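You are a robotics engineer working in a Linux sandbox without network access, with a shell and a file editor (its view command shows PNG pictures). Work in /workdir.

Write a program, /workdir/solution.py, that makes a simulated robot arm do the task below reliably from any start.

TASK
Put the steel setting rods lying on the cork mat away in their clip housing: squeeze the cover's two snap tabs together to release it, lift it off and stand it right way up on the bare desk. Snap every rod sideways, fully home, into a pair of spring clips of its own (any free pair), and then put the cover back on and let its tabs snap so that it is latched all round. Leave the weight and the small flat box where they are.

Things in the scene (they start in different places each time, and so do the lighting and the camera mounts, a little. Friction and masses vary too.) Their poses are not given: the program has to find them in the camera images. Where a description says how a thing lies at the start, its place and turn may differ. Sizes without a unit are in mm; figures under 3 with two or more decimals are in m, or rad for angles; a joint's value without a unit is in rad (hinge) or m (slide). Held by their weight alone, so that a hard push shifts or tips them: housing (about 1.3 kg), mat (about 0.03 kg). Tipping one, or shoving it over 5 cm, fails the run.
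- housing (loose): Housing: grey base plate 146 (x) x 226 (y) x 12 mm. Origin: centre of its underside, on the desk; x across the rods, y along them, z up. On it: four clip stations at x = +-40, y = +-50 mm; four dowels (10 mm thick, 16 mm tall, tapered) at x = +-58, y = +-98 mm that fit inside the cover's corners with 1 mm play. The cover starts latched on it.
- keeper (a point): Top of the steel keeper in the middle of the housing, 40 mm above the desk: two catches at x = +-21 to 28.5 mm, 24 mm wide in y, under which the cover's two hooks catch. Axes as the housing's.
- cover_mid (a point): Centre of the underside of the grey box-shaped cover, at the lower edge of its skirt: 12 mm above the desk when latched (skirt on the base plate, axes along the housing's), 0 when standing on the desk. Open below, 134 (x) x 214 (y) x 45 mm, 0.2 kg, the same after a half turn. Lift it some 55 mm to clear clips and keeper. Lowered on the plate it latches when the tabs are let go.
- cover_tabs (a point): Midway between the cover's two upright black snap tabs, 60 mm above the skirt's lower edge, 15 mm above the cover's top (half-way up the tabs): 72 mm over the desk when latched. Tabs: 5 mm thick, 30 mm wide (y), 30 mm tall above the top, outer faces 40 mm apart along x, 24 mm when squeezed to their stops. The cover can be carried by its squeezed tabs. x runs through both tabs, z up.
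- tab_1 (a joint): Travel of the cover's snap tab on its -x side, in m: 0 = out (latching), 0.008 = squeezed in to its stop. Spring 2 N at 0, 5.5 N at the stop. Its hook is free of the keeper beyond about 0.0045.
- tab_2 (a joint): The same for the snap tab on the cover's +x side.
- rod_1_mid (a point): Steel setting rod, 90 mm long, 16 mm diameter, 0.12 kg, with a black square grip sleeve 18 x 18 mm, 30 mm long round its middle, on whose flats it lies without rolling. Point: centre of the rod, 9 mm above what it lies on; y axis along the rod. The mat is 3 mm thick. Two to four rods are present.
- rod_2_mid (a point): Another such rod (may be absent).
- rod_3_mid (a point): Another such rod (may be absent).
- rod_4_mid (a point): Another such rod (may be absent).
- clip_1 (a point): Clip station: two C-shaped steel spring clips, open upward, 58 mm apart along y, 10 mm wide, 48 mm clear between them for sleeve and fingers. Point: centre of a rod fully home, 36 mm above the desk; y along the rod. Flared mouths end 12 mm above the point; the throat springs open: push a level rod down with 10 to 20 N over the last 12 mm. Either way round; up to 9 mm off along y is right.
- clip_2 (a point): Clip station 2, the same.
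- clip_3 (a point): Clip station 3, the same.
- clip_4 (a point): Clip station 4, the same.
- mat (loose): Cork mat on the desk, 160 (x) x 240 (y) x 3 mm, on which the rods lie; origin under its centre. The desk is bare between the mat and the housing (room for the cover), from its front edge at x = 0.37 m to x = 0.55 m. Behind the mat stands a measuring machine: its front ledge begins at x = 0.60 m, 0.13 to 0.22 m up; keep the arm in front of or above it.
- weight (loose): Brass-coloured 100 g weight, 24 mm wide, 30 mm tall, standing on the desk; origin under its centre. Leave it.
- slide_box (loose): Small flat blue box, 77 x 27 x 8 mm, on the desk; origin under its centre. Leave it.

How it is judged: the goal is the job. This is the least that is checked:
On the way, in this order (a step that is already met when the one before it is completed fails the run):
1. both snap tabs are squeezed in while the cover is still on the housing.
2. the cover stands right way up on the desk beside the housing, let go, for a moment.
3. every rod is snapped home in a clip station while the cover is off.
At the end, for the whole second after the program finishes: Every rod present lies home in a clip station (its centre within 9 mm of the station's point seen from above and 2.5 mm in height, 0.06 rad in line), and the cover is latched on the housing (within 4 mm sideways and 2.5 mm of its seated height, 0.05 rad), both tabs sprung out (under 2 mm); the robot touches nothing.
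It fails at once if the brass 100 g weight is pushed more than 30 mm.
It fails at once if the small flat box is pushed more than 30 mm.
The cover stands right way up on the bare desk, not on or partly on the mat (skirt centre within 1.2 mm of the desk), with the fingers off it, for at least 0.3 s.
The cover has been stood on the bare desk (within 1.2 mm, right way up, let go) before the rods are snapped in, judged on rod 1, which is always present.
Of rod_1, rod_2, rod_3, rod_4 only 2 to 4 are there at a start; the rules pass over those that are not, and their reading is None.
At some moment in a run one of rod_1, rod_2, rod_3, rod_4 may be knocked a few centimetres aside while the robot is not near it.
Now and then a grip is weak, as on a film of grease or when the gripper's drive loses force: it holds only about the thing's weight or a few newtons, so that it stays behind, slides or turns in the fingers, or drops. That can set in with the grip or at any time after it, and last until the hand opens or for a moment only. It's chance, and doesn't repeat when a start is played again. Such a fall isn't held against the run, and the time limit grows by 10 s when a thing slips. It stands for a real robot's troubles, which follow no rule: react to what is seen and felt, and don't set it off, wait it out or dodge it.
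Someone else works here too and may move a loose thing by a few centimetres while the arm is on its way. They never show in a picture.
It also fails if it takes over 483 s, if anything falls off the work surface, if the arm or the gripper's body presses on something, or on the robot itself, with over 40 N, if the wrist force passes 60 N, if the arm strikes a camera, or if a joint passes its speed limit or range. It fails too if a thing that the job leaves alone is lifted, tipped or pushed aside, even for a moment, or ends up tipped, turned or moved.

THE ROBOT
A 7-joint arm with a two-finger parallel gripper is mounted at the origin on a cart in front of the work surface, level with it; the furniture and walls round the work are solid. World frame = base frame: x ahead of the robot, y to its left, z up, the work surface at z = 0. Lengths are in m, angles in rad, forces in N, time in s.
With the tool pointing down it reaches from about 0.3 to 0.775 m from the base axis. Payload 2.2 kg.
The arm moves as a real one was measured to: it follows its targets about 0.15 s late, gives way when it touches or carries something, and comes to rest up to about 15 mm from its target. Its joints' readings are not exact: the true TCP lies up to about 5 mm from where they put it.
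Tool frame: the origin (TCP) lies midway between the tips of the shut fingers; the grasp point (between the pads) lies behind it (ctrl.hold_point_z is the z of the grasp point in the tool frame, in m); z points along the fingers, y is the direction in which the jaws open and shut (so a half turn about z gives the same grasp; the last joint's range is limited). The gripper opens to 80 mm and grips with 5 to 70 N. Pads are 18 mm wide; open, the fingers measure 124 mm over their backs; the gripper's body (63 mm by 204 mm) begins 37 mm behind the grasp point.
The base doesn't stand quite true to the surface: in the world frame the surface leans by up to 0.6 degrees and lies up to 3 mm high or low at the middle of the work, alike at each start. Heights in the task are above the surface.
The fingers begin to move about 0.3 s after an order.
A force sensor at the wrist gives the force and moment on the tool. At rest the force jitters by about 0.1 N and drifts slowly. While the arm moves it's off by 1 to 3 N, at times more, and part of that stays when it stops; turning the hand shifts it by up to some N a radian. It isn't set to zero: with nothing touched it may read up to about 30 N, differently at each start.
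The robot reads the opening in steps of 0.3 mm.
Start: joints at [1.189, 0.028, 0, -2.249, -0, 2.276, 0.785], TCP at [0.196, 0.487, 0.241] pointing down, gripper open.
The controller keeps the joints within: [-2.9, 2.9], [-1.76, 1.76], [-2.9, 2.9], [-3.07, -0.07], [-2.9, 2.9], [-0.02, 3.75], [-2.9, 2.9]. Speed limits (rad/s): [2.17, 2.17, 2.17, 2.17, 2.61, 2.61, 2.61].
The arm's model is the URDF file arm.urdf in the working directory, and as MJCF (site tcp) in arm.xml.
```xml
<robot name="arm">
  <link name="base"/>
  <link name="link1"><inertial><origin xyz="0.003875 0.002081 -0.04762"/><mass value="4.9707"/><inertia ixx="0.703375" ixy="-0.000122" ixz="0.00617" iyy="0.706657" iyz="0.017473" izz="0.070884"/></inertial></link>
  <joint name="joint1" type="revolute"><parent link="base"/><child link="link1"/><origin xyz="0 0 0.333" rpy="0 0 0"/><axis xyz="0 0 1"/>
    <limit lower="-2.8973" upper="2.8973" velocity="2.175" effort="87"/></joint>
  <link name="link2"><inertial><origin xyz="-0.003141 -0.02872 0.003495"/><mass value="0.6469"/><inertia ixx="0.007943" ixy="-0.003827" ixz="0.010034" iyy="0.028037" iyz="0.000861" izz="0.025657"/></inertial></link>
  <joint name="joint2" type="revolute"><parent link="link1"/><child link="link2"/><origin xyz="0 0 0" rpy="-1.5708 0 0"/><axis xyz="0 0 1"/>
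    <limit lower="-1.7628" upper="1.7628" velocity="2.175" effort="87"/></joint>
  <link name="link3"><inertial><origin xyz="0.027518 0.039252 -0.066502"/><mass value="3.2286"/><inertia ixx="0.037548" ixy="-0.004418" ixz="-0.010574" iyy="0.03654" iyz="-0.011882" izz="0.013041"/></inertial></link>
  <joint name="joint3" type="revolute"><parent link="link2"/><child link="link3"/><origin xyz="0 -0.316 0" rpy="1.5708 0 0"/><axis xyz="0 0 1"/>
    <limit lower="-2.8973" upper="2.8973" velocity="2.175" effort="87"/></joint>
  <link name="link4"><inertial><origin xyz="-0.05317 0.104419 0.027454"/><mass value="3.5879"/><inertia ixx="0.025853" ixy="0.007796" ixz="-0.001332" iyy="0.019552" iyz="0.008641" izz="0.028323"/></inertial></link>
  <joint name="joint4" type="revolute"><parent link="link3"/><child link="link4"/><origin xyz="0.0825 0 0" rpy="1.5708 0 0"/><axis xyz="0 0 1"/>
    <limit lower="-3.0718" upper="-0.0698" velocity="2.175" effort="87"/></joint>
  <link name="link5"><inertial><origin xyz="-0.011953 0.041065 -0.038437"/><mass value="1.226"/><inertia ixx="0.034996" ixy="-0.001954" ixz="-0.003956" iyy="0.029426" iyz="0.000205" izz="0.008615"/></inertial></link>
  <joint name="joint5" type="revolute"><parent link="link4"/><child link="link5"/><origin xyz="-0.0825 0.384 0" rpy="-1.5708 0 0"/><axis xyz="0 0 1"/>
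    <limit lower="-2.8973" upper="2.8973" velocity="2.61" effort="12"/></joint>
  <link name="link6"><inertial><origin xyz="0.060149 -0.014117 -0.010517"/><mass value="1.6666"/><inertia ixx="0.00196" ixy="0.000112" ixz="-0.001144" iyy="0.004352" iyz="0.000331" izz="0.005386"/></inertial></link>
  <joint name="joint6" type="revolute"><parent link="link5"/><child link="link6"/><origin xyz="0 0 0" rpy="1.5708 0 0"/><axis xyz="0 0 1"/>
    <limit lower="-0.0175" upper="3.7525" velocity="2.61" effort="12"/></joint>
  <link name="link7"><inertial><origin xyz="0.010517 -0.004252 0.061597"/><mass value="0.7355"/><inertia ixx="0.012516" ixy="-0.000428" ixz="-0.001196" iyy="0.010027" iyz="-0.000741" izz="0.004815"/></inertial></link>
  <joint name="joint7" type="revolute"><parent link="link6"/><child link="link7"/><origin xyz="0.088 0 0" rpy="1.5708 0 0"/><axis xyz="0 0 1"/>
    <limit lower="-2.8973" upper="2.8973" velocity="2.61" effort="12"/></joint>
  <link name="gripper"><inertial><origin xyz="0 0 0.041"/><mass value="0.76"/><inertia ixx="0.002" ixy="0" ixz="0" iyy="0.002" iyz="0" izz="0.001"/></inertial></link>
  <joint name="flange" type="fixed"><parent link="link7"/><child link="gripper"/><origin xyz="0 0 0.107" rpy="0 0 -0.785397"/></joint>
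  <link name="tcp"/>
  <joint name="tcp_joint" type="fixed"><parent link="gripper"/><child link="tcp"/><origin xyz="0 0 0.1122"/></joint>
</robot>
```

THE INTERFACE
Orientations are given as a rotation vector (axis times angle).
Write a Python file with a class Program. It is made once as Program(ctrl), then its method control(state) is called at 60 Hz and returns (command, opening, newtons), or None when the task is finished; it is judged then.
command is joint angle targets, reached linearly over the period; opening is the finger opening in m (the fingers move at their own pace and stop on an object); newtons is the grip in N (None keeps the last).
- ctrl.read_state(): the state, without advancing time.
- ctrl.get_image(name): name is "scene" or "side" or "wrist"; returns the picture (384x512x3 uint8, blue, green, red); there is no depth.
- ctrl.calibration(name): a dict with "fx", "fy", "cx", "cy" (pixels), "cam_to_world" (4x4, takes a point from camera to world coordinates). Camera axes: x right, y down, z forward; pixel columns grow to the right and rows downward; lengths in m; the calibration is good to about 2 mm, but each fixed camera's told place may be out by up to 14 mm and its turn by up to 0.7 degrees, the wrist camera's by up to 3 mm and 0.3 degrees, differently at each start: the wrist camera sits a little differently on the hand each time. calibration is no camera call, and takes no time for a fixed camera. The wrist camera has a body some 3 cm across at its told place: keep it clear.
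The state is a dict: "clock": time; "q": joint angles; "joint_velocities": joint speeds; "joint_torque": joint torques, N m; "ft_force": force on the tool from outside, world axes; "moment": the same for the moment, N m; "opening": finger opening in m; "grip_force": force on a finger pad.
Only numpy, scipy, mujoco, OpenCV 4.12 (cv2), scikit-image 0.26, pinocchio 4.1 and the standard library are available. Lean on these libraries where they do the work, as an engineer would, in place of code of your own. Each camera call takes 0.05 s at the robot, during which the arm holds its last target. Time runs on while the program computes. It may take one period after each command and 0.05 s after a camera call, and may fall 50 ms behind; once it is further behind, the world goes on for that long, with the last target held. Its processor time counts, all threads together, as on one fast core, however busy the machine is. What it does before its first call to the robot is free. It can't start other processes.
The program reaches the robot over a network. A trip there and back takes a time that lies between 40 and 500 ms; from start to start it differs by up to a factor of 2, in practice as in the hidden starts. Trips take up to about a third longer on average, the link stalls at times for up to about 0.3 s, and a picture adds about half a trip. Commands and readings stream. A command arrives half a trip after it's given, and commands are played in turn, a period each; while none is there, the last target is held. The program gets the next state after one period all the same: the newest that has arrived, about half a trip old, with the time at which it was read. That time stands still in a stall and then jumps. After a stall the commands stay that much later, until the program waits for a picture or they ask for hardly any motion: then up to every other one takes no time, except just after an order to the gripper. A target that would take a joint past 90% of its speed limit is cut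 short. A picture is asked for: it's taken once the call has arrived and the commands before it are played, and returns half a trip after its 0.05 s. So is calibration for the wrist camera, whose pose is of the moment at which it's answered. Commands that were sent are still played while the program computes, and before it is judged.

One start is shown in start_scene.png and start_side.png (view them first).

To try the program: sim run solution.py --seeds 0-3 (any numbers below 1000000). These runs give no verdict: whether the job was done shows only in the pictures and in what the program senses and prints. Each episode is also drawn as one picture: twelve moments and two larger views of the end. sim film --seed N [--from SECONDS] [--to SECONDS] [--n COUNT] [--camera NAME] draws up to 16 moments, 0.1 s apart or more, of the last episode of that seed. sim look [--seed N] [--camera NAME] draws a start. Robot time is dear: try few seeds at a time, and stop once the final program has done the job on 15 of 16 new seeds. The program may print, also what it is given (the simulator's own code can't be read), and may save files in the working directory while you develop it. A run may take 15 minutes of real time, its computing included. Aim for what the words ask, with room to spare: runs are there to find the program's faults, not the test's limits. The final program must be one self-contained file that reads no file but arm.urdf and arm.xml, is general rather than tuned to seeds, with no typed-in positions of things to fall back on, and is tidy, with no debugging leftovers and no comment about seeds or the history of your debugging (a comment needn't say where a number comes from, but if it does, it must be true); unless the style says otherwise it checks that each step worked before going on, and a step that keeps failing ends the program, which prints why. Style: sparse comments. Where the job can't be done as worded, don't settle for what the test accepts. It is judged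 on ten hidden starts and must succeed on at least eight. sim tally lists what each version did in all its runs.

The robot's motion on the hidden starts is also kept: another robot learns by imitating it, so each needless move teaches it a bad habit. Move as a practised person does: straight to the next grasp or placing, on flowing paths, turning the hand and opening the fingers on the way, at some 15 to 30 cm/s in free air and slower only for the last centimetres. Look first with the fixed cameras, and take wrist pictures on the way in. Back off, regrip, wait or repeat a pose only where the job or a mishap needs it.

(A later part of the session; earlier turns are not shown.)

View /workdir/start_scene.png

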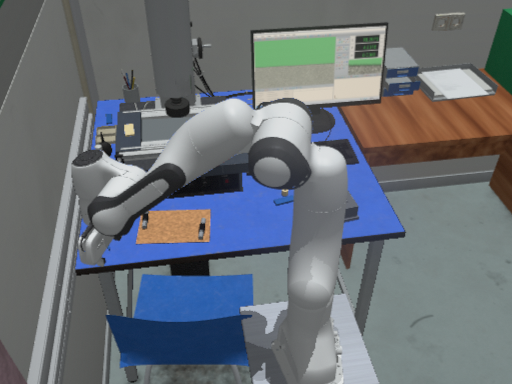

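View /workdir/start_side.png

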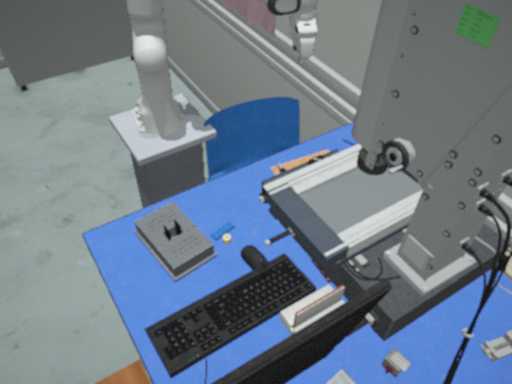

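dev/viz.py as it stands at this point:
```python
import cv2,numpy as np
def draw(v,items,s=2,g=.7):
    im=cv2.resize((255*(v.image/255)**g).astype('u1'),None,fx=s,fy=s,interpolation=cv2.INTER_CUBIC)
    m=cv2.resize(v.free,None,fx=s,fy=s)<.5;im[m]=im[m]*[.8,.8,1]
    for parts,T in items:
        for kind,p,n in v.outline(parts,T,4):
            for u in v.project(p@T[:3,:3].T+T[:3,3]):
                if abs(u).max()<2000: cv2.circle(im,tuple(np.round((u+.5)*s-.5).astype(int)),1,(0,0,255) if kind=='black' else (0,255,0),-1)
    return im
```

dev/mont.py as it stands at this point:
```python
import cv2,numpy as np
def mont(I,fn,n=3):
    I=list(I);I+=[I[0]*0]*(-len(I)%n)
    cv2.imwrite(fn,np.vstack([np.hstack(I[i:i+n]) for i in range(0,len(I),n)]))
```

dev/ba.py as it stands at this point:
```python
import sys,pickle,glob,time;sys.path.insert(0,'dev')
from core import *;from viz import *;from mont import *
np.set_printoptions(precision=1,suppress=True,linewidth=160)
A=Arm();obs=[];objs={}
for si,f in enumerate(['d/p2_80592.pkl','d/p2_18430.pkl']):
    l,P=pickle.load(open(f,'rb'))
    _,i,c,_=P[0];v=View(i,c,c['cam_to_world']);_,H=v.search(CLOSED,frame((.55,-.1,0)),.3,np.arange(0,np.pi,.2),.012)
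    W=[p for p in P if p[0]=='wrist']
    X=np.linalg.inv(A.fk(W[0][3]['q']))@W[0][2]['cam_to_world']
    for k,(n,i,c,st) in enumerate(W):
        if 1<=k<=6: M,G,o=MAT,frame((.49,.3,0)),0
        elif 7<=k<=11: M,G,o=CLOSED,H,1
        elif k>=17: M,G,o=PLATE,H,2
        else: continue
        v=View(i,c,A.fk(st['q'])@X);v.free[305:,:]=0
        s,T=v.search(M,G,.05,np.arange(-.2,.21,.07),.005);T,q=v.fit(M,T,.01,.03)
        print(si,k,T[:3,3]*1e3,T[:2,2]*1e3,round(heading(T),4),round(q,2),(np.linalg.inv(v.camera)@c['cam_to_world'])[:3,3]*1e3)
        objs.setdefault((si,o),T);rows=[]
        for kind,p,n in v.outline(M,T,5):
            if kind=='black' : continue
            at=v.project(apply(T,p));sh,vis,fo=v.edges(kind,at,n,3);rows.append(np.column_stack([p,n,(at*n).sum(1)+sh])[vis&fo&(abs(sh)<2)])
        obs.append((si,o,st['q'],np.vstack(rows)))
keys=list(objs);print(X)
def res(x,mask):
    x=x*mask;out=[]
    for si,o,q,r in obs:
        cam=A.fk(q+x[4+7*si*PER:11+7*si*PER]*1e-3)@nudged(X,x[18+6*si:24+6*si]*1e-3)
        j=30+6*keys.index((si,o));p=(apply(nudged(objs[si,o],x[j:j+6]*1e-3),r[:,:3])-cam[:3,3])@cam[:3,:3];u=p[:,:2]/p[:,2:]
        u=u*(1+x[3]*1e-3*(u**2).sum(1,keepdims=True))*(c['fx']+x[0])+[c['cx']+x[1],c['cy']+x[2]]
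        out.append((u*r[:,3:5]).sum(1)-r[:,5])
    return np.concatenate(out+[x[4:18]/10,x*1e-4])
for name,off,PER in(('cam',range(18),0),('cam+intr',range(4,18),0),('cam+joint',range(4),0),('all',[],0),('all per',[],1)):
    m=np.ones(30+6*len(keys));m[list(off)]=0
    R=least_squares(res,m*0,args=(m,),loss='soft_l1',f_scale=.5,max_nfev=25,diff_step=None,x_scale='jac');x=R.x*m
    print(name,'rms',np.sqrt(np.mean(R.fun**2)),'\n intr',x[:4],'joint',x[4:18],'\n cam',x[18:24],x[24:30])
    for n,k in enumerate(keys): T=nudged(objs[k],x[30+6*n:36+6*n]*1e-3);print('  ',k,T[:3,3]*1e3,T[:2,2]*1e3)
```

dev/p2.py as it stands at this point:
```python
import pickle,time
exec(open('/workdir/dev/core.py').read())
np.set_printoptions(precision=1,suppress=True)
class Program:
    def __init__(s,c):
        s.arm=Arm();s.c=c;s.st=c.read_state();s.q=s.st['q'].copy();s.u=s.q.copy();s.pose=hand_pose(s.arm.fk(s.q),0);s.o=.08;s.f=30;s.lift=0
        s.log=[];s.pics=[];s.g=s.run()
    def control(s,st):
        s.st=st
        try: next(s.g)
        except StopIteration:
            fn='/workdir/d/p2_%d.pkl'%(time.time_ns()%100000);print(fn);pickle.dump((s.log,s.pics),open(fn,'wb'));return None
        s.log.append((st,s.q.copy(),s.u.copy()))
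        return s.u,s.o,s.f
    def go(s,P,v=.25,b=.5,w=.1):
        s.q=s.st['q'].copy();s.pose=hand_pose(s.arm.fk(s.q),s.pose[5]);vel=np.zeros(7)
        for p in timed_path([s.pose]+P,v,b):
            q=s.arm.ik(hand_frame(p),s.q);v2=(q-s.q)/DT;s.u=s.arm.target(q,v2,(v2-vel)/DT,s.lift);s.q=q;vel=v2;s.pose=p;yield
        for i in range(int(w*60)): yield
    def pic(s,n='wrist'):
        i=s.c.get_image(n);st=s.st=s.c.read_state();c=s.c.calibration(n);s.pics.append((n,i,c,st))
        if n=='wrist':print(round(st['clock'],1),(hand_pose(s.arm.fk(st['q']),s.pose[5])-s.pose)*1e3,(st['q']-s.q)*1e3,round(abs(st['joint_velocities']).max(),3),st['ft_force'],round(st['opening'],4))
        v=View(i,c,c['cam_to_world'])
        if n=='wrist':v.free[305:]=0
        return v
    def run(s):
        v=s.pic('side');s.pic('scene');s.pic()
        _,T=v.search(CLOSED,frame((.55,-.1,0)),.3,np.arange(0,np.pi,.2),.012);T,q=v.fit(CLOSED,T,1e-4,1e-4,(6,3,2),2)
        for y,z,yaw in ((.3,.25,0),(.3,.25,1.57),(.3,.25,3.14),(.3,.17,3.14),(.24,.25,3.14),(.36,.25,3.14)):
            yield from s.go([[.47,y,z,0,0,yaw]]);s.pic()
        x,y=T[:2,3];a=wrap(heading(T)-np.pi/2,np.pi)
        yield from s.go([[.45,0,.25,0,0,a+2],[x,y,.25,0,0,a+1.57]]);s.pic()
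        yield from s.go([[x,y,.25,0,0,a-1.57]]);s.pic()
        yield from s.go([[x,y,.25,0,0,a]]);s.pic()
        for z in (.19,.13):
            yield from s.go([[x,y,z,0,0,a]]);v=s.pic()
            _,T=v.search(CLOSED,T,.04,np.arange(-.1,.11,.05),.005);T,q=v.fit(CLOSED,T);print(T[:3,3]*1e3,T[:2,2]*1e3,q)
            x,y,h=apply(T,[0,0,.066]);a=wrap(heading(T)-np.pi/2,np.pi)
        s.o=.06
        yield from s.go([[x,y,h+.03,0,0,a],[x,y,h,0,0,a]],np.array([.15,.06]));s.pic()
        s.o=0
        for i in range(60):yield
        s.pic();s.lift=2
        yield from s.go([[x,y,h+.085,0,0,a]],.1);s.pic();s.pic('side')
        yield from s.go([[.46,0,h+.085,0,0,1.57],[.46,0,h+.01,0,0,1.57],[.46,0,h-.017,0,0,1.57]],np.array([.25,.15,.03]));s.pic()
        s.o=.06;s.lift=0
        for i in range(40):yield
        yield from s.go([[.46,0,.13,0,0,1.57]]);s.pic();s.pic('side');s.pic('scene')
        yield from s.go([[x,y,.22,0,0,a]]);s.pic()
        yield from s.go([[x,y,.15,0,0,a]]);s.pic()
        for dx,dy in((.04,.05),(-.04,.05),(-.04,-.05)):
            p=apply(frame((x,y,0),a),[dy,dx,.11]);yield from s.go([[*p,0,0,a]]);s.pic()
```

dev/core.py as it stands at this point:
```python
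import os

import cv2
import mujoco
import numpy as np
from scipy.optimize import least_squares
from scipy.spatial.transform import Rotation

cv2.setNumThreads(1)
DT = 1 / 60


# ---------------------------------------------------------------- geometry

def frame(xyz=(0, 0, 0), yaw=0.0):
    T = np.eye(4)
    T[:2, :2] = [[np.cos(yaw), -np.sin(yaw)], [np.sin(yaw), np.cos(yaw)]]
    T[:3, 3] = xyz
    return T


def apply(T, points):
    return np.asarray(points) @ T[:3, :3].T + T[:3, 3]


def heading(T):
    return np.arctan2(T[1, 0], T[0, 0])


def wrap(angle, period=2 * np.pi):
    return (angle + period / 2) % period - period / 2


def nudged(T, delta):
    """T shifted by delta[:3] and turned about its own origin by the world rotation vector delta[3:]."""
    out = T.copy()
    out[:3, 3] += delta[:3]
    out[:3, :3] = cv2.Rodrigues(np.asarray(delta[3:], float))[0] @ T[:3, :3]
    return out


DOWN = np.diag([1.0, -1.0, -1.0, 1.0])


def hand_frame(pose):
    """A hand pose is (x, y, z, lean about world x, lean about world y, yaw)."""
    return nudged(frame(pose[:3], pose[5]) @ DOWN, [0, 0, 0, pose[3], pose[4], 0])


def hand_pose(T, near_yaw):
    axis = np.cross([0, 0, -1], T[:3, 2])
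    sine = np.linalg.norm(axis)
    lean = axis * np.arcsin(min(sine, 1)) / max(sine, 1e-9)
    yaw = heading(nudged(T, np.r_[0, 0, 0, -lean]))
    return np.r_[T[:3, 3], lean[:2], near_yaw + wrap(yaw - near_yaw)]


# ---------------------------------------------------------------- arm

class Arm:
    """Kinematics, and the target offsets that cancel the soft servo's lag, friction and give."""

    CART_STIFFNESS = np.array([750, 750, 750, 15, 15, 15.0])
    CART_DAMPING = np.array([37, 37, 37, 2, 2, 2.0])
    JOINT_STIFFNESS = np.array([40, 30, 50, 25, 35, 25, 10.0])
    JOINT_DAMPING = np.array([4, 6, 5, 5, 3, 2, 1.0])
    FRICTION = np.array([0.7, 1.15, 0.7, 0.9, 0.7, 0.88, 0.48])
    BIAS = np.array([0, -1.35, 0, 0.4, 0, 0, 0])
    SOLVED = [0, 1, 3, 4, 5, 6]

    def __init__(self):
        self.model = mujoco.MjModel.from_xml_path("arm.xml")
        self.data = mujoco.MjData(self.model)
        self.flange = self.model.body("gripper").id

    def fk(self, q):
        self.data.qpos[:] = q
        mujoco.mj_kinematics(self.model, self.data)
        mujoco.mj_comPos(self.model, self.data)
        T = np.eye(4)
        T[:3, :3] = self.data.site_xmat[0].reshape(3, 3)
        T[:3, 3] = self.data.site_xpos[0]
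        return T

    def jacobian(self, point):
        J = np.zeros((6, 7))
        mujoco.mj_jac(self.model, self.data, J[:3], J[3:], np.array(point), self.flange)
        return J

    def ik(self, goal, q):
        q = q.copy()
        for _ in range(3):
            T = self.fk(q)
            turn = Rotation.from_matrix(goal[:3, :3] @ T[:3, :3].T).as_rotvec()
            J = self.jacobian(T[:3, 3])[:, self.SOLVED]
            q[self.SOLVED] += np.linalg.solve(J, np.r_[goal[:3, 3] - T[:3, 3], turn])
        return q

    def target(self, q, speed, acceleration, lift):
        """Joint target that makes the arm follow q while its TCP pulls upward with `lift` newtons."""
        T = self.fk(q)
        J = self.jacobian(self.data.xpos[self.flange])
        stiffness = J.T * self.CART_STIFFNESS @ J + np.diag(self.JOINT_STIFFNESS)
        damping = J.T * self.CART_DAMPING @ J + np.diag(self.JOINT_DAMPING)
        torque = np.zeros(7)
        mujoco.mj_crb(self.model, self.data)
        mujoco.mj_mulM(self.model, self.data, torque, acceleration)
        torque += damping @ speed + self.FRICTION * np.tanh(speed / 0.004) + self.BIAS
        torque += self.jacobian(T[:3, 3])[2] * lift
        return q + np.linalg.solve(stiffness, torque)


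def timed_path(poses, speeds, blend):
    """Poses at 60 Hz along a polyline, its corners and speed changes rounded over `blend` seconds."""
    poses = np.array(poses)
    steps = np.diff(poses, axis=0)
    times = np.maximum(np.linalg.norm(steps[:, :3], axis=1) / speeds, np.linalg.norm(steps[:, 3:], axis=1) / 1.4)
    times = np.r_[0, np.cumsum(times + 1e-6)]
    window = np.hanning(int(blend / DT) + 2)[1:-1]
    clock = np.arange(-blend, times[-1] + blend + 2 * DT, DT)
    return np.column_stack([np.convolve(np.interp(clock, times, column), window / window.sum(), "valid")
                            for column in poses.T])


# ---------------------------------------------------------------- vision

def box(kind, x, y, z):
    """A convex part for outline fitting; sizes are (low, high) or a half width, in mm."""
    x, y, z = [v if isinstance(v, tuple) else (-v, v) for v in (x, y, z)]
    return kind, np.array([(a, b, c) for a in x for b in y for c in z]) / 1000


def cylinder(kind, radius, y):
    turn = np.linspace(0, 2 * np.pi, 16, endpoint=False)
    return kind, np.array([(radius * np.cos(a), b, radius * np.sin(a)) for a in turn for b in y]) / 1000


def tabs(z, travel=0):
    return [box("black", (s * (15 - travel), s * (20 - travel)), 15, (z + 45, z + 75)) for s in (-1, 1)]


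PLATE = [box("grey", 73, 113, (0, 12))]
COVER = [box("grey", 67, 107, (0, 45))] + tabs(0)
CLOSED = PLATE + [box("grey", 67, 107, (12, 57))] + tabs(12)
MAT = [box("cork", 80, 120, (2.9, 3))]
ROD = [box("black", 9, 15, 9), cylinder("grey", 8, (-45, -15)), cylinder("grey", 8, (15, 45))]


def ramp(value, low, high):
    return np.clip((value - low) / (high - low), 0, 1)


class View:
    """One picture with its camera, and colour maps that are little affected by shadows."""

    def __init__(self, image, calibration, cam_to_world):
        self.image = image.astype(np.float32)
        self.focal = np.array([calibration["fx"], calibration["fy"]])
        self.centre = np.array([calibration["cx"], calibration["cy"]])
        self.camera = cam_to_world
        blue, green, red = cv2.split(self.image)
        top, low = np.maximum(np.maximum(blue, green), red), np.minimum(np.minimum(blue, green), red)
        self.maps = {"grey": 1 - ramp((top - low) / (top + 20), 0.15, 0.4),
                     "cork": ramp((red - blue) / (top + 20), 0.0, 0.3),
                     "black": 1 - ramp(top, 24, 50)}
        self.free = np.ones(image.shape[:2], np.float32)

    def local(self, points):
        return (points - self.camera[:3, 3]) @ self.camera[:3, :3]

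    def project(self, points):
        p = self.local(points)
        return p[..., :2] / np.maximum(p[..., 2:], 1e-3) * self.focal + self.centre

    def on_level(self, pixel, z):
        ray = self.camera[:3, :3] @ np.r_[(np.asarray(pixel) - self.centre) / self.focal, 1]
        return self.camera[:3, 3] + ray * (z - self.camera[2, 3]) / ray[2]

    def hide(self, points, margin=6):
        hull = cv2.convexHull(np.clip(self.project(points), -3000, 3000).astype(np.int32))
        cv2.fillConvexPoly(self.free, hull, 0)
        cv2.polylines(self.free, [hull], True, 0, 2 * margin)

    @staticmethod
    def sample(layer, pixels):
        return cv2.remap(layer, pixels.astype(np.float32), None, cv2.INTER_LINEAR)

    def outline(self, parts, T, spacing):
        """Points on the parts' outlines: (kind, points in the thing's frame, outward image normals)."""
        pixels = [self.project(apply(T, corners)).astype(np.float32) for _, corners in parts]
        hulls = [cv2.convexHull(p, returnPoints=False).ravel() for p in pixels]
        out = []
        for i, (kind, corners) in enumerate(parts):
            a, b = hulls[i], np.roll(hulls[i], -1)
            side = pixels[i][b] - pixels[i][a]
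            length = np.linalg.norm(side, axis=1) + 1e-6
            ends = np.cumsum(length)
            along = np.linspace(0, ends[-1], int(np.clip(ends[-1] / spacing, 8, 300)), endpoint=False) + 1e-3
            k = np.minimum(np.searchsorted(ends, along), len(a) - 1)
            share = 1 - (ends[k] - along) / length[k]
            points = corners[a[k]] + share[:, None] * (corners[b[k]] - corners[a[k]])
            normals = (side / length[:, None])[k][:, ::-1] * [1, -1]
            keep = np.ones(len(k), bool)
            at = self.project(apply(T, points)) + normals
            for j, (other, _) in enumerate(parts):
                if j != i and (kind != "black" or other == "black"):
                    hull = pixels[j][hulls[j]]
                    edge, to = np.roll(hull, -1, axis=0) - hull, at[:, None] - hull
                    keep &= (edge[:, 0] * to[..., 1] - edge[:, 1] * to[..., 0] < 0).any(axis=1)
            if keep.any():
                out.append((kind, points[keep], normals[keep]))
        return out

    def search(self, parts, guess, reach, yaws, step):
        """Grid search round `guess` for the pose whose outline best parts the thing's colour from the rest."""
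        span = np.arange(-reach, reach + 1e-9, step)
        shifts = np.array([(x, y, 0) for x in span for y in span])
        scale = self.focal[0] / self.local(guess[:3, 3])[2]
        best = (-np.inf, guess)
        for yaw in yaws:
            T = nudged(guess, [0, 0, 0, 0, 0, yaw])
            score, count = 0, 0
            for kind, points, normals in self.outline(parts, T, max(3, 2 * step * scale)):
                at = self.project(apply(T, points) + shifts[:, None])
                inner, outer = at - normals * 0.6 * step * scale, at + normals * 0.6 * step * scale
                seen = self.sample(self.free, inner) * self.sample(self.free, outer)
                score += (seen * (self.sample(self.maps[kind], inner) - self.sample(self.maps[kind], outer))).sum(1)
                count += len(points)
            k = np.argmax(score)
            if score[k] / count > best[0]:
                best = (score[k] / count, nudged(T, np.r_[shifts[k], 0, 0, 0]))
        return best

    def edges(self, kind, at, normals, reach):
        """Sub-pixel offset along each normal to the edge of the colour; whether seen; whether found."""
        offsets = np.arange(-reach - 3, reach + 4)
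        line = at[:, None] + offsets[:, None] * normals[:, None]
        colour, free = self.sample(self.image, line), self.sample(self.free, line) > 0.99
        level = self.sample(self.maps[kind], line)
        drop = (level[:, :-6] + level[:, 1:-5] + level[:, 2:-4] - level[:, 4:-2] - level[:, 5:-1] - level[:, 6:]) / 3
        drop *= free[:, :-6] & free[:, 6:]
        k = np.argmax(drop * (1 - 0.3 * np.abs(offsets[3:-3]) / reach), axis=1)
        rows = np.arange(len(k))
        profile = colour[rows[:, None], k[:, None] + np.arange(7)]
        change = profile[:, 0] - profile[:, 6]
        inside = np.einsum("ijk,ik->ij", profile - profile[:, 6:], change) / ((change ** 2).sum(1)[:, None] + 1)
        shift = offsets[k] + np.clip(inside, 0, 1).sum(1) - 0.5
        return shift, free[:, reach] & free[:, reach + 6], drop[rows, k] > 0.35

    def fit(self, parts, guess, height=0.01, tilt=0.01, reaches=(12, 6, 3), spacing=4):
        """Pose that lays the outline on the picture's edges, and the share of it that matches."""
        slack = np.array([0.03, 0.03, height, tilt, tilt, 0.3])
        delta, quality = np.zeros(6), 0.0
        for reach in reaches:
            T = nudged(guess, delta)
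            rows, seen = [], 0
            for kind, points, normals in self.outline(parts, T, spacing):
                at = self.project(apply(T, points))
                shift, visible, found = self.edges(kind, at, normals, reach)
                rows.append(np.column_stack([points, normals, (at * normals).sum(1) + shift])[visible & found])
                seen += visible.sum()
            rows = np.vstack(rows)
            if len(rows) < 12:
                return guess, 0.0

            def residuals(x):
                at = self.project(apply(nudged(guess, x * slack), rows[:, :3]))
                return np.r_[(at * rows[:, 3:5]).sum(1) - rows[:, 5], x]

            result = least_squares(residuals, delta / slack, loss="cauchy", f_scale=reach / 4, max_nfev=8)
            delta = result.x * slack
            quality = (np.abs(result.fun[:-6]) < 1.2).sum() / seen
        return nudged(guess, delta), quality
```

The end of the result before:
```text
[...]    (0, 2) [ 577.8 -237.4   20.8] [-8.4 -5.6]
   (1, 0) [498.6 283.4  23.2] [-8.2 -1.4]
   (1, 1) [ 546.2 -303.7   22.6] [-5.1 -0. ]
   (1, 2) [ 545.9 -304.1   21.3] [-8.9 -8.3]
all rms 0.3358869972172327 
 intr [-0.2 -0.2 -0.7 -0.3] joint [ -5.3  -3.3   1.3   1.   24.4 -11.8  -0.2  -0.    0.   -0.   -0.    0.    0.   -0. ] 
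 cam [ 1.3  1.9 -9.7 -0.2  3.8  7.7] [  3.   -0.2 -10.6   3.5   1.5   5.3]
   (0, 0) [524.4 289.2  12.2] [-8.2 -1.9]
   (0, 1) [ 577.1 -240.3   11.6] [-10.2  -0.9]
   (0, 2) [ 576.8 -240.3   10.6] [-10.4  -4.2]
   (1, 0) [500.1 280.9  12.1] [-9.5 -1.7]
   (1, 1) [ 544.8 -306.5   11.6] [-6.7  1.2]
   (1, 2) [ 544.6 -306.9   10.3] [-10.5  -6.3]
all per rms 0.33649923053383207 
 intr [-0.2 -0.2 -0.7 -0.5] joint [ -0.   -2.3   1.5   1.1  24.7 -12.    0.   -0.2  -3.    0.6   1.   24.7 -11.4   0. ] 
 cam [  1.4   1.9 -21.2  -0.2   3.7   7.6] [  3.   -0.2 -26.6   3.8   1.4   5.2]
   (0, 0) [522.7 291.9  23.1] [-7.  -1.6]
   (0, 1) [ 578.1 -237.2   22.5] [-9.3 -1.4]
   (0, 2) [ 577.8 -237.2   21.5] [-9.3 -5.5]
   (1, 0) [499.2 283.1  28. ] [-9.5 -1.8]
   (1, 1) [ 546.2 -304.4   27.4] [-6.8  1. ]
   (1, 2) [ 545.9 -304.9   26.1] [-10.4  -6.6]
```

```bash
cd /workdir; sed -e 's/^for name,off,PER in.*/for name,off,PER in(("j",[0,1,2,3,4,10,20,26],0),):/' -e 's/print(si,k.*//' dev/ba.py > dev/ba2.py; cat >> dev/ba2.py <<'E'
def tips(i,c,X,o):
    v=View(i,c,X);g=v.image.max(2);v.maps['black']=1-ramp(g,50,100);out=[]
    for s in(-1,1):
        u,w=v.project(np.array([.006,s*(o/2+.0008),-.003]))
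        for it,r in enumerate((14,4,3)):
            at=np.array([[u+s*k,w] for k in range(8,26,2)]);sh,_,f=v.edges('black',at,np.tile([0,-1.],(len(at),1)),r);w-=np.median(sh)
            at=np.array([[u,w+k] for k in range(5,14)]);sh,_,f2=v.edges('black',at,np.tile([-s,0.],(len(at),1)),r);u-=s*np.median(sh)
        out+=[u,w]
    return np.array(out),v
np.set_printoptions(precision=2)
for f in sorted(glob.glob('d/p0*')):
    D=pickle.load(open(f,'rb'));t,v=tips(*D['wrist'],X,.0805);print(t,t[2]-t[0],t[3]-t[1],D['st']['ft_force'])
for si,f in enumerate(['d/p2_80592.pkl','d/p2_18430.pkl']):
    l,P=pickle.load(open(f,'rb'));W=[p for p in P if p[0]=='wrist'];Xs=nudged(X,x[18+6*si:24+6*si]*1e-3)
    for k in (0,1,4,17,21):
        n,i,c,st=W[k];t,v=tips(i,c,Xs,st['opening']);print(si,k,round(st['opening'],4),t,v.on_level(t[:2],-.002)*1e3,v.on_level(t[2:],-.002)*1e3)
print(repr(X.round(5).tolist()))
E
python3 dev/ba2.py
```

```text
[[-0.  -0.9 -0.3  0.1]
 [ 1.  -0.   0.  -0. ]
 [-0.  -0.3  0.9 -0.1]
 [ 0.   0.   0.   1. ]]
j rms 0.33947912347886755 
 intr [-0. -0.  0. -0.] joint [  0.   -1.6   2.    2.2  24.1 -12.3  -0.   -0.   -0.    0.   -0.   -0.    0.   -0. ] 
 cam [ 1.3  1.9  0.  -0.7  2.5  7.4] [ 2.9 -0.3  0.   3.1  0.3  5. ]
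   (0, 0) [522.4 292.4   1.7] [-7.7 -1.6]
   (0, 1) [ 578.4 -236.6    1.1] [-8.9 -1.1]
   (0, 2) [ 578.1 -236.6    0.1] [-9.2 -4.7]
   (1, 0) [498.2 284.    0.7] [-9.  -1.5]
   (1, 1) [ 546.6 -303.     0.2] [-5.5  0.6]
   (1, 2) [ 546.3 -303.4   -1.1] [-9.4 -7.3]
[158.04 311.76 463.03 313.86] 304.99050810139585 2.0952445319283584 [-0.18 -1.67 -6.66]
[148.07 310.72 454.76 310.73] 306.6865241746228 0.00997603446131734 [ 0.67 -4.45 -2.  ]
[160.06 312.81 468.08 312.89] 308.01303388874936 0.07550132781153707 [ 2.44  4.63 -7.75]
[155.46 307.38 466.46 307.83] 310.99864914219785 0.4553009322274306 [2.2  0.02 0.26]
[161.09 337.54 465.67 296.95] 304.5733547429364 -40.59314667672032 [ 1.04 -5.44 -1.07]
[158.06 298.84 459.8  297.89] 301.7459049443524 -0.9456976601492784 [-5.5  -0.49 -1.65]
0 0 0.0805 [148.09 310.72 454.38 310.78] [  7.98 -39.27  -2.  ] [ 7.23 38.03 -2.  ]
0 1 0.08 [149.15 310.79 455.16 310.04] [  7.96 -39.    -2.  ] [ 7.45 38.2  -2.  ]
0 4 0.08 [149.41 310.45 455.42 310.35] [  8.06 -38.93  -2.  ] [ 7.36 38.28 -2.  ]
0 17 0.0601 [187.72 310.33 416.9  310.44] [  8.   -29.27  -2.  ] [ 7.42 28.55 -2.  ]
0 21 0.0601 [187.54 309.9  416.98 310.49] [  8.13 -29.31  -2.  ] [ 7.41 28.57 -2.  ]
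1 0 0.0805 [158.03 311.74 463.04 313.87] [  8.86 -39.18  -2.  ] [ 7.9  38.01 -2.  ]
1 1 0.08 [159.22 311.7  462.28 312.97] [  8.87 -38.87  -2.  ] [ 8.17 37.78 -2.  ]
1 4 0.08 [159.28 312.02 462.59 313.35] [  8.78 -38.87  -2.  ] [ 8.05 37.87 -2.  ]
1 17 0.0601 [197.37 312.   424.67 312.98] [  8.74 -29.22  -2.  ] [ 8.2  28.28 -2.  ]
1 21 0.0601 [197.21 311.98 424.35 313.22] [  8.75 -29.26  -2.  ] [ 8.13 28.21 -2.  ]
[[-0.001, -0.94601, -0.32412, 0.06924], [1.0, -0.0012, 0.00043, -0.01366], [-0.00079, -0.32412, 0.94601, -0.09166], [0.0, 0.0, 0.0, 1.0]]
```

```bash
cd /workdir; python3 - <<'E'
s=open('dev/core.py').read()
s=s.replace("import os\n\n","")
s=s.replace('''    SOLVED = [0''','''    READING_OFFSET = np.array([0, -1.6, 2, 2.2, 24.1, -12.3, 7]) / 1000
    SOLVED = [0''').replace("self.data.qpos[:] = q\n","self.data.qpos[:] = q + self.READING_OFFSET\n")
s=s.replace('''        self.maps = {"grey": 1 - ramp((top - low) / (top + 20), 0.15, 0.4),
                     "cork": ramp((red - blue) / (top + 20), 0.0, 0.3),
                     "black": 1 - ramp(top, 24, 50)}
''','''        grey = 1 - ramp((top - low) / (top + 20), 0.15, 0.4)
        self.tone = np.log(top + 8)
        self.maps = {"grey": grey,
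                     "cork": ramp((red - blue) / (top + 20), 0.0, 0.3),
                     "black": grey * (1 - ramp(self.tone, 3.2, 5.0))}
''')
s=s.replace('''        span = np.arange(-reach, reach + 1e-9, step)
        shifts = np.array([(x, y, 0) for x in span for y in span])
''','''        xs, ys = (step * np.arange(-round(r / step), round(r / step) + 1) for r in np.broadcast_to(reach, 2))
        shifts = np.array([(x, y, 0) for x in xs for y in ys])
''')
open('dev/core.py','w').write(s)
E
cat > dev/t2.py <<'E'
import sys,pickle,glob,time;sys.path.insert(0,'dev')
from core import *;from viz import *;from mont import *
from skimage.feature import peak_local_max
np.set_printoptions(precision=1,suppress=True,linewidth=200)
A=Arm()
def cands(v,z,centre):
    sc=v.focal[0]/v.local(np.array(centre))[2];k=max(1,int(sc*.002))
    b=v.maps['black']*v.free;b=cv2.resize(b,None,fx=1/k,fy=1/k,interpolation=cv2.INTER_AREA);s=sc/k
    d=cv2.GaussianBlur(b,(0,0),.006*s)-cv2.GaussianBlur(b,(0,0),.016*s)
    pk=peak_local_max(d,max(2,int(.012*s)),threshold_abs=.12,exclude_border=False)
    return [(v.on_level((p[::-1]+.5)*k-.5,z),d[tuple(p)]) for p in pk]
S=[pickle.load(open(f,'rb'))['scene'] for f in sorted(glob.glob('d/p0*'))]
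I=[]
for i,c in S:
    v=View(i,c,c['cam_to_world']);t=time.time();it=[]
    s,M=v.search(MAT,frame((.5,.1,0)),(.1,.4),np.arange(0,np.pi,.26),.015);M,q=v.fit(MAT,M,1e-4,1e-4,(6,3,2),2);print('mat',s,q,M[:3,3]*1e3,heading(M),time.time()-t);it=[(MAT,M)]
    for p,d in cands(v,.012,(.5,.2,0)):
        if not(.38<p[0]<.62 and -.15<p[1]<.55):continue
        s,T=v.search(ROD,frame(p),.008,np.arange(0,np.pi,.2),.004);print('  ',round(d,2),round(s,2),T[:3,3]*1e3,round(heading(T),2));it.append((ROD,T))
    print(time.time()-t);I.append(draw(v,it,3)[480:830,250:900])
mont(I,'m1.png',2);I=[]
for f,ks in(('d/p2_80592.pkl',(4,)),('d/p2_18430.pkl',(4,)),('d/p1.pkl',(-2,-1))):
  l,P=pickle.load(open(f,'rb'));W=[p for p in P if p[0]=='wrist']
  X=np.array([[-0.001, -0.94601, -0.32412, 0.06924], [1.0, -0.0012, 0.00043, -0.01366], [-0.00079, -0.32412, 0.94601, -0.09166], [0.0, 0.0, 0.0, 1.0]])
  for k in ks:
    n,i,c,st=W[k];v=View(i,c,A.fk(st['q'])@X);v.free[305:]=0;it=[];t=time.time()
    for p,d in cands(v,.012,v.on_level(v.centre,0)):
        s,T=v.search(ROD,frame(p),.008,np.arange(0,np.pi,.2),.004);T,q=v.fit(ROD,T,.02,.01);print('  ',round(d,2),round(s,2),round(q,2),T[:3,3]*1e3,round(heading(T),3));it.append((ROD,T))
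        ys=np.arange(14,24,.5);print(np.array([v.sample(v.tone,v.project(apply(T,np.c_[0*ys,sg*ys,0*ys+8]/1000))[None])[0] for sg in(-1,1)]))
    print(time.time()-t);I.append(draw(v,it,1.5))
mont(I,'m2.png',2)
E
python3 dev/t2.py
```

View /workdir/m1.png

View /workdir/m2.png

```text
mat 0.7779802 0.9428571428571428 [488.  301.3   0. ] -0.09247846476295453 0.04813051223754883
   0.45 0.48 [523.1 270.   12. ] 1.4
   0.43 0.47 [451.8 209.5  12. ] 1.6
   0.42 0.45 [466.  333.4  12. ] 1.6
   0.42 0.38 [523.  400.8  12. ] 1.6
   0.33 0.18 [484.8 541.5  12. ] 0.8
   0.31 0.23 [527.7 512.6  12. ] 1.0
   0.28 0.19 [618.8 452.5  12. ] 0.8
0.15882062911987305
mat 0.91532457 0.9711538461538461 [528.  298.5   0. ] 0.009112553151013935 0.044152021408081055
   0.44 0.36 [505.7 328.8  12. ] 1.8
   0.4 0.51 [501.9 206.2  12. ] 1.6
   0.4 0.44 [563.8 395.6  12. ] 1.6
   0.33 0.18 [492.8 524.9  12. ] 0.8
   0.3 0.24 [537.7 488.4  12. ] 1.0
0.12343120574951172
mat 0.7032139 0.9339622641509434 [480.8 288.9   0. ] 3.0083448215496538 0.045246124267578125
   0.27 0.27 [454.  317.8  12. ] 1.6
   0.27 0.43 [523.3 378.4  12. ] 1.6
   0.26 0.35 [511.8 252.2  12. ] 1.4
   0.2 0.31 [446.4 190.5  12. ] 1.4
   0.19 0.15 [494.1 518.1  12. ] 0.8
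   0.18 0.2 [537.6 487.1  12. ] 1.0
   0.18 0.15 [592.1 462.4  12. ] 0.8
0.15654659271240234
mat 0.98664045 0.9428571428571428 [506.5 311.2   0. ] 0.0132372121971925 0.04944944381713867
   0.42 0.47 [473.8 347.8  12. ] 1.6
   0.41 0.37 [480.3 215.6  12. ] 1.6
   0.38 0.38 [534.1 278.7  12. ] 1.6
   0.38 0.44 [541.5 409.2  12. ] 1.6
   0.35 0.2 [499.4 514.8  12. ] 0.8
   0.32 0.25 [530.5 495.2  12. ] 1.0
0.15371108055114746
mat 0.79813707 0.9523809523809523 [508.2 287.2   0. ] 3.0881691977625882 0.04872322082519531
   0.36 0.51 [533.3 255.   12. ] 1.4
   0.35 0.53 [544.4 384.6  12. ] 1.6
   0.35 0.26 [536.3 484.6  12. ] 1.0
   0.34 0.27 [564.8 467.2  12. ] 1.2
   0.33 0.17 [497.6 516.6  12. ] 0.8
   0.3 0.22 [627.4 424.8  12. ] 0.8
0.15200209617614746
mat 0.86890227 0.9622641509433962 [471.1 288.8   0. ] 6.272612054084178e-05 0.04788565635681152
   0.29 0.4 [449.3 325.3  12. ] 1.4
   0.28 0.55 [505.6 261.   12. ] 1.6
   0.27 0.33 [502.6 384.8  12. ] 1.8
   0.24 0.17 [481.3 514.7  12. ] 0.6
   0.22 0.21 [505.8 490.1  12. ] 1.0
   0.2 0.17 [616.2 400.4  12. ] 0.8
   0.19 0.18 [594.4 427.7  12. ] 0.8
0.15813422203063965
   0.48 0.71 0.92 [495.8 196.3  11.3] 1.573
[[3.6 3.8 4.1 4.6 4.8 4.9 5.  5.  4.9 4.8 4.5 4.2 4.1 4.2 4.6 4.8 4.9 5.  5.  5. ]
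 [4.8 4.9 5.  5.  5.  4.9 4.6 4.3 4.  4.2 4.5 4.8 4.9 5.  5.  5.  5.  5.  5.  5. ]]
   0.26 0.33 0.64 [554.7 385.5  21.4] 1.489
[[4.9 5.  5.  4.9 4.7 4.4 4.3 4.3 4.5 4.7 4.9 5.  5.  5.  5.  5.  5.  5.  5.  5. ]
 [4.1 4.1 4.3 4.5 4.8 4.9 5.  5.  5.  4.9 4.7 4.5 4.3 4.4 4.6 4.8 4.9 5.  5.  5. ]]
   0.15 0.11 0.72 [368.6 407.8  30.2] 0.037
[[0. 0. 0. 0. 0. 0. 0. 0. 0. 0. 0. 0. 0. 0. 0. 0. 0. 0. 0. 0.]
 [0. 0. 0. 0. 0. 0. 0. 0. 0. 0. 0. 0. 0. 0. 0. 0. 0. 0. 0. 0.]]
   0.12 0.38 0.54 [501.4 320.7  13.6] 1.726
[[4.4 4.6 4.8 5.  5.  5.  5.  4.9 4.7 4.5 4.3 4.4 4.7 4.9 5.  5.  5.  5.  5.  5. ]
 [4.3 4.5 4.8 4.9 5.  5.  5.  5.  4.8 4.6 4.4 4.4 4.6 4.8 4.9 5.  5.  5.  5.  5. ]]
0.14453816413879395
   0.53 0.5 0.89 [466.4 191.2   6.4] 1.539
[[3.  3.3 3.7 4.1 4.3 4.4 4.4 4.4 4.4 4.2 3.9 3.5 3.4 3.8 4.1 4.3 4.4 4.4 4.4 4.4]
 [4.  4.2 4.4 4.4 4.4 4.4 4.3 4.1 3.8 3.4 3.7 4.1 4.3 4.4 4.4 4.4 4.4 4.4 4.4 4.4]]
   0.51 0.53 0.68 [545.2 249.4   5. ] 1.383
[[5.  5.  5.  5.  5.  5.  5.  5.  5.  5.  5.  5.  5.  5.  5.  5.  5.  5.  5.  5. ]
 [3.3 3.3 3.4 3.4 3.4 3.4 3.4 3.4 3.4 3.4 3.4 3.4 3.4 3.4 3.4 3.5 3.9 4.2 4.6 4.8]]
   0.47 0.62 0.85 [536.  385.2   8.7] 1.543
[[3.5 3.6 3.9 4.3 4.6 4.9 5.  5.  5.  4.9 4.8 4.6 4.3 4.1 4.4 4.6 4.9 5.  5.  5. ]
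 [4.5 4.7 4.9 5.  5.  4.9 4.8 4.6 4.3 4.1 4.2 4.5 4.8 4.9 5.  5.  5.  5.  5.  5. ]]
   0.42 0.78 0.86 [476.6 320.7   6.3] 1.557
[[3.7 4.  4.4 4.7 4.9 5.  5.  5.  5.  4.8 4.5 4.1 4.2 4.4 4.7 4.9 5.  5.1 5.1 5.1]
 [4.6 4.9 5.  5.  5.  5.  4.9 4.7 4.4 4.1 4.2 4.6 4.8 5.  5.  5.  5.  5.  5.  5. ]]
   0.21 0.14 0.53 [368.  394.   -6.8] -0.002
[[0. 0. 0. 0. 0. 0. 0. 0. 0. 0. 0. 0. 0. 0. 0. 0. 0. 0. 0. 0.]
 [0. 0. 0. 0. 0. 0. 0. 0. 0. 0. 0. 0. 0. 0. 0. 0. 0. 0. 0. 0.]]
0.19391322135925293
   0.54 0.48 0.84 [462.3 327.3  13. ] 1.489
[[3.3 3.4 3.8 4.3 4.6 4.7 4.7 4.7 4.7 4.6 4.2 3.7 3.5 4.  4.4 4.6 4.7 4.7 4.7 4.7]
 [5.2 5.3 5.4 5.4 5.4 5.3 5.1 4.6 4.2 4.4 5.  5.3 5.4 5.4 5.4 5.4 5.4 5.4 5.4 5.4]]
   0.52 0.5 0.84 [522.6 259.7  15.1] 1.434
[[3.8 3.8 3.8 3.8 3.8 3.8 3.8 3.8 3.8 3.8 3.8 3.8 3.8 3.8 3.9 3.9 3.8 3.8 3.8 3.8]
 [3.4 3.9 4.3 4.6 4.7 4.7 4.7 4.7 4.5 4.2 3.8 3.7 4.  4.4 4.6 4.7 4.7 4.7 4.7 4.7]]
   0.52 0.59 0.72 [466.2 194.3  10.4] 1.309
[[4.  3.6 3.5 3.9 4.2 4.5 4.6 4.7 4.7 4.7 4.7 4.7 4.7 4.7 4.7 4.7 4.7 4.7 4.7 4.7]
 [3.2 3.3 3.3 3.2 3.2 3.2 3.2 3.2 3.3 3.2 3.2 3.3 3.2 3.2 3.3 3.5 4.1 4.5 4.6 4.7]]
   0.39 0.42 0.76 [530.9 382.   22.3] 1.535
[[3.9 3.9 3.8 3.9 3.8 3.8 3.8 3.8 3.8 3.8 3.8 3.9 3.8 3.8 3.8 3.8 3.8 3.8 3.9 3.9]
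 [5.2 5.2 5.2 5.  4.6 4.1 4.1 4.7 5.1 5.2 5.3 5.3 5.3 5.3 5.3 5.3 5.3 5.3 5.3 5.3]]
0.13313674926757812
   0.52 0.42 0.86 [462.  327.6  12.8] 1.499
[[3.4 3.3 3.4 4.  4.5 4.7 4.8 4.8 4.8 4.8 4.6 4.2 3.7 3.4 3.8 4.3 4.7 4.7 4.8 4.8]
 [5.1 5.4 5.4 5.4 5.4 5.4 5.3 4.8 4.2 4.  4.5 5.2 5.4 5.5 5.5 5.5 5.5 5.5 5.5 5.5]]
   0.4 0.38 0.81 [460.6 196.2  12.3] 1.358
[[3.3 3.3 3.7 4.3 4.6 4.7 4.7 4.7 4.7 4.5 4.1 3.6 3.4 3.7 4.4 4.7 4.7 4.7 4.7 4.7]
 [4.2 4.6 4.7 4.8 4.8 4.7 4.6 4.2 3.5 3.4 3.9 4.5 4.7 4.7 4.7 4.8 4.7 4.8 4.8 4.8]]
0.05620932579040527
```

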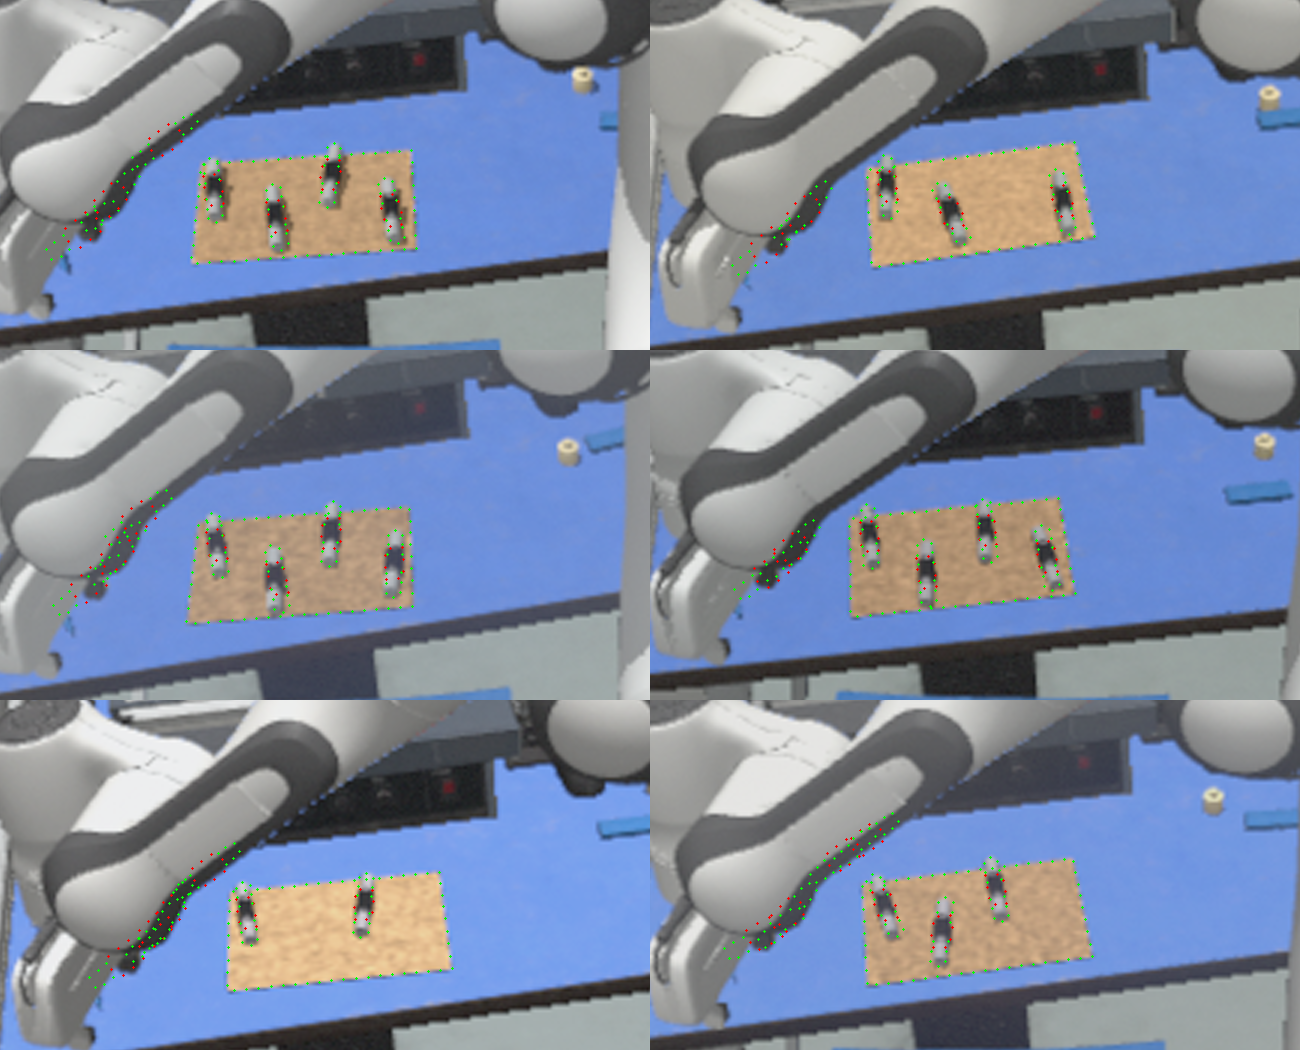

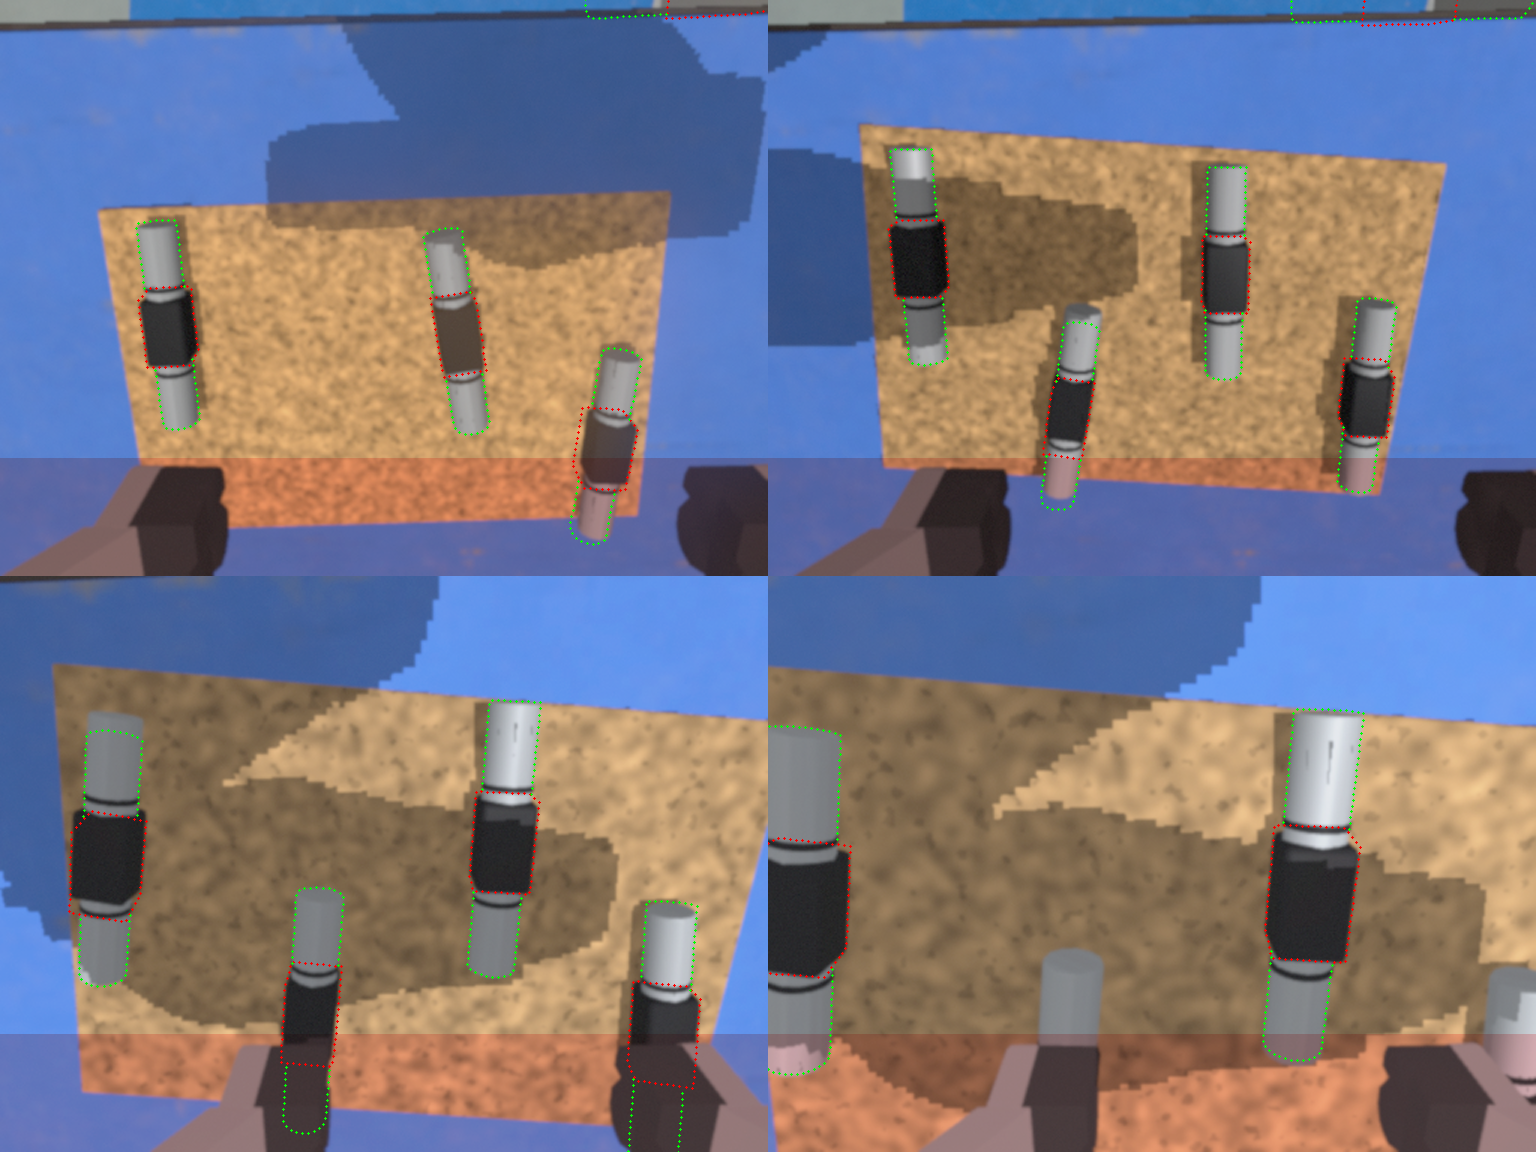

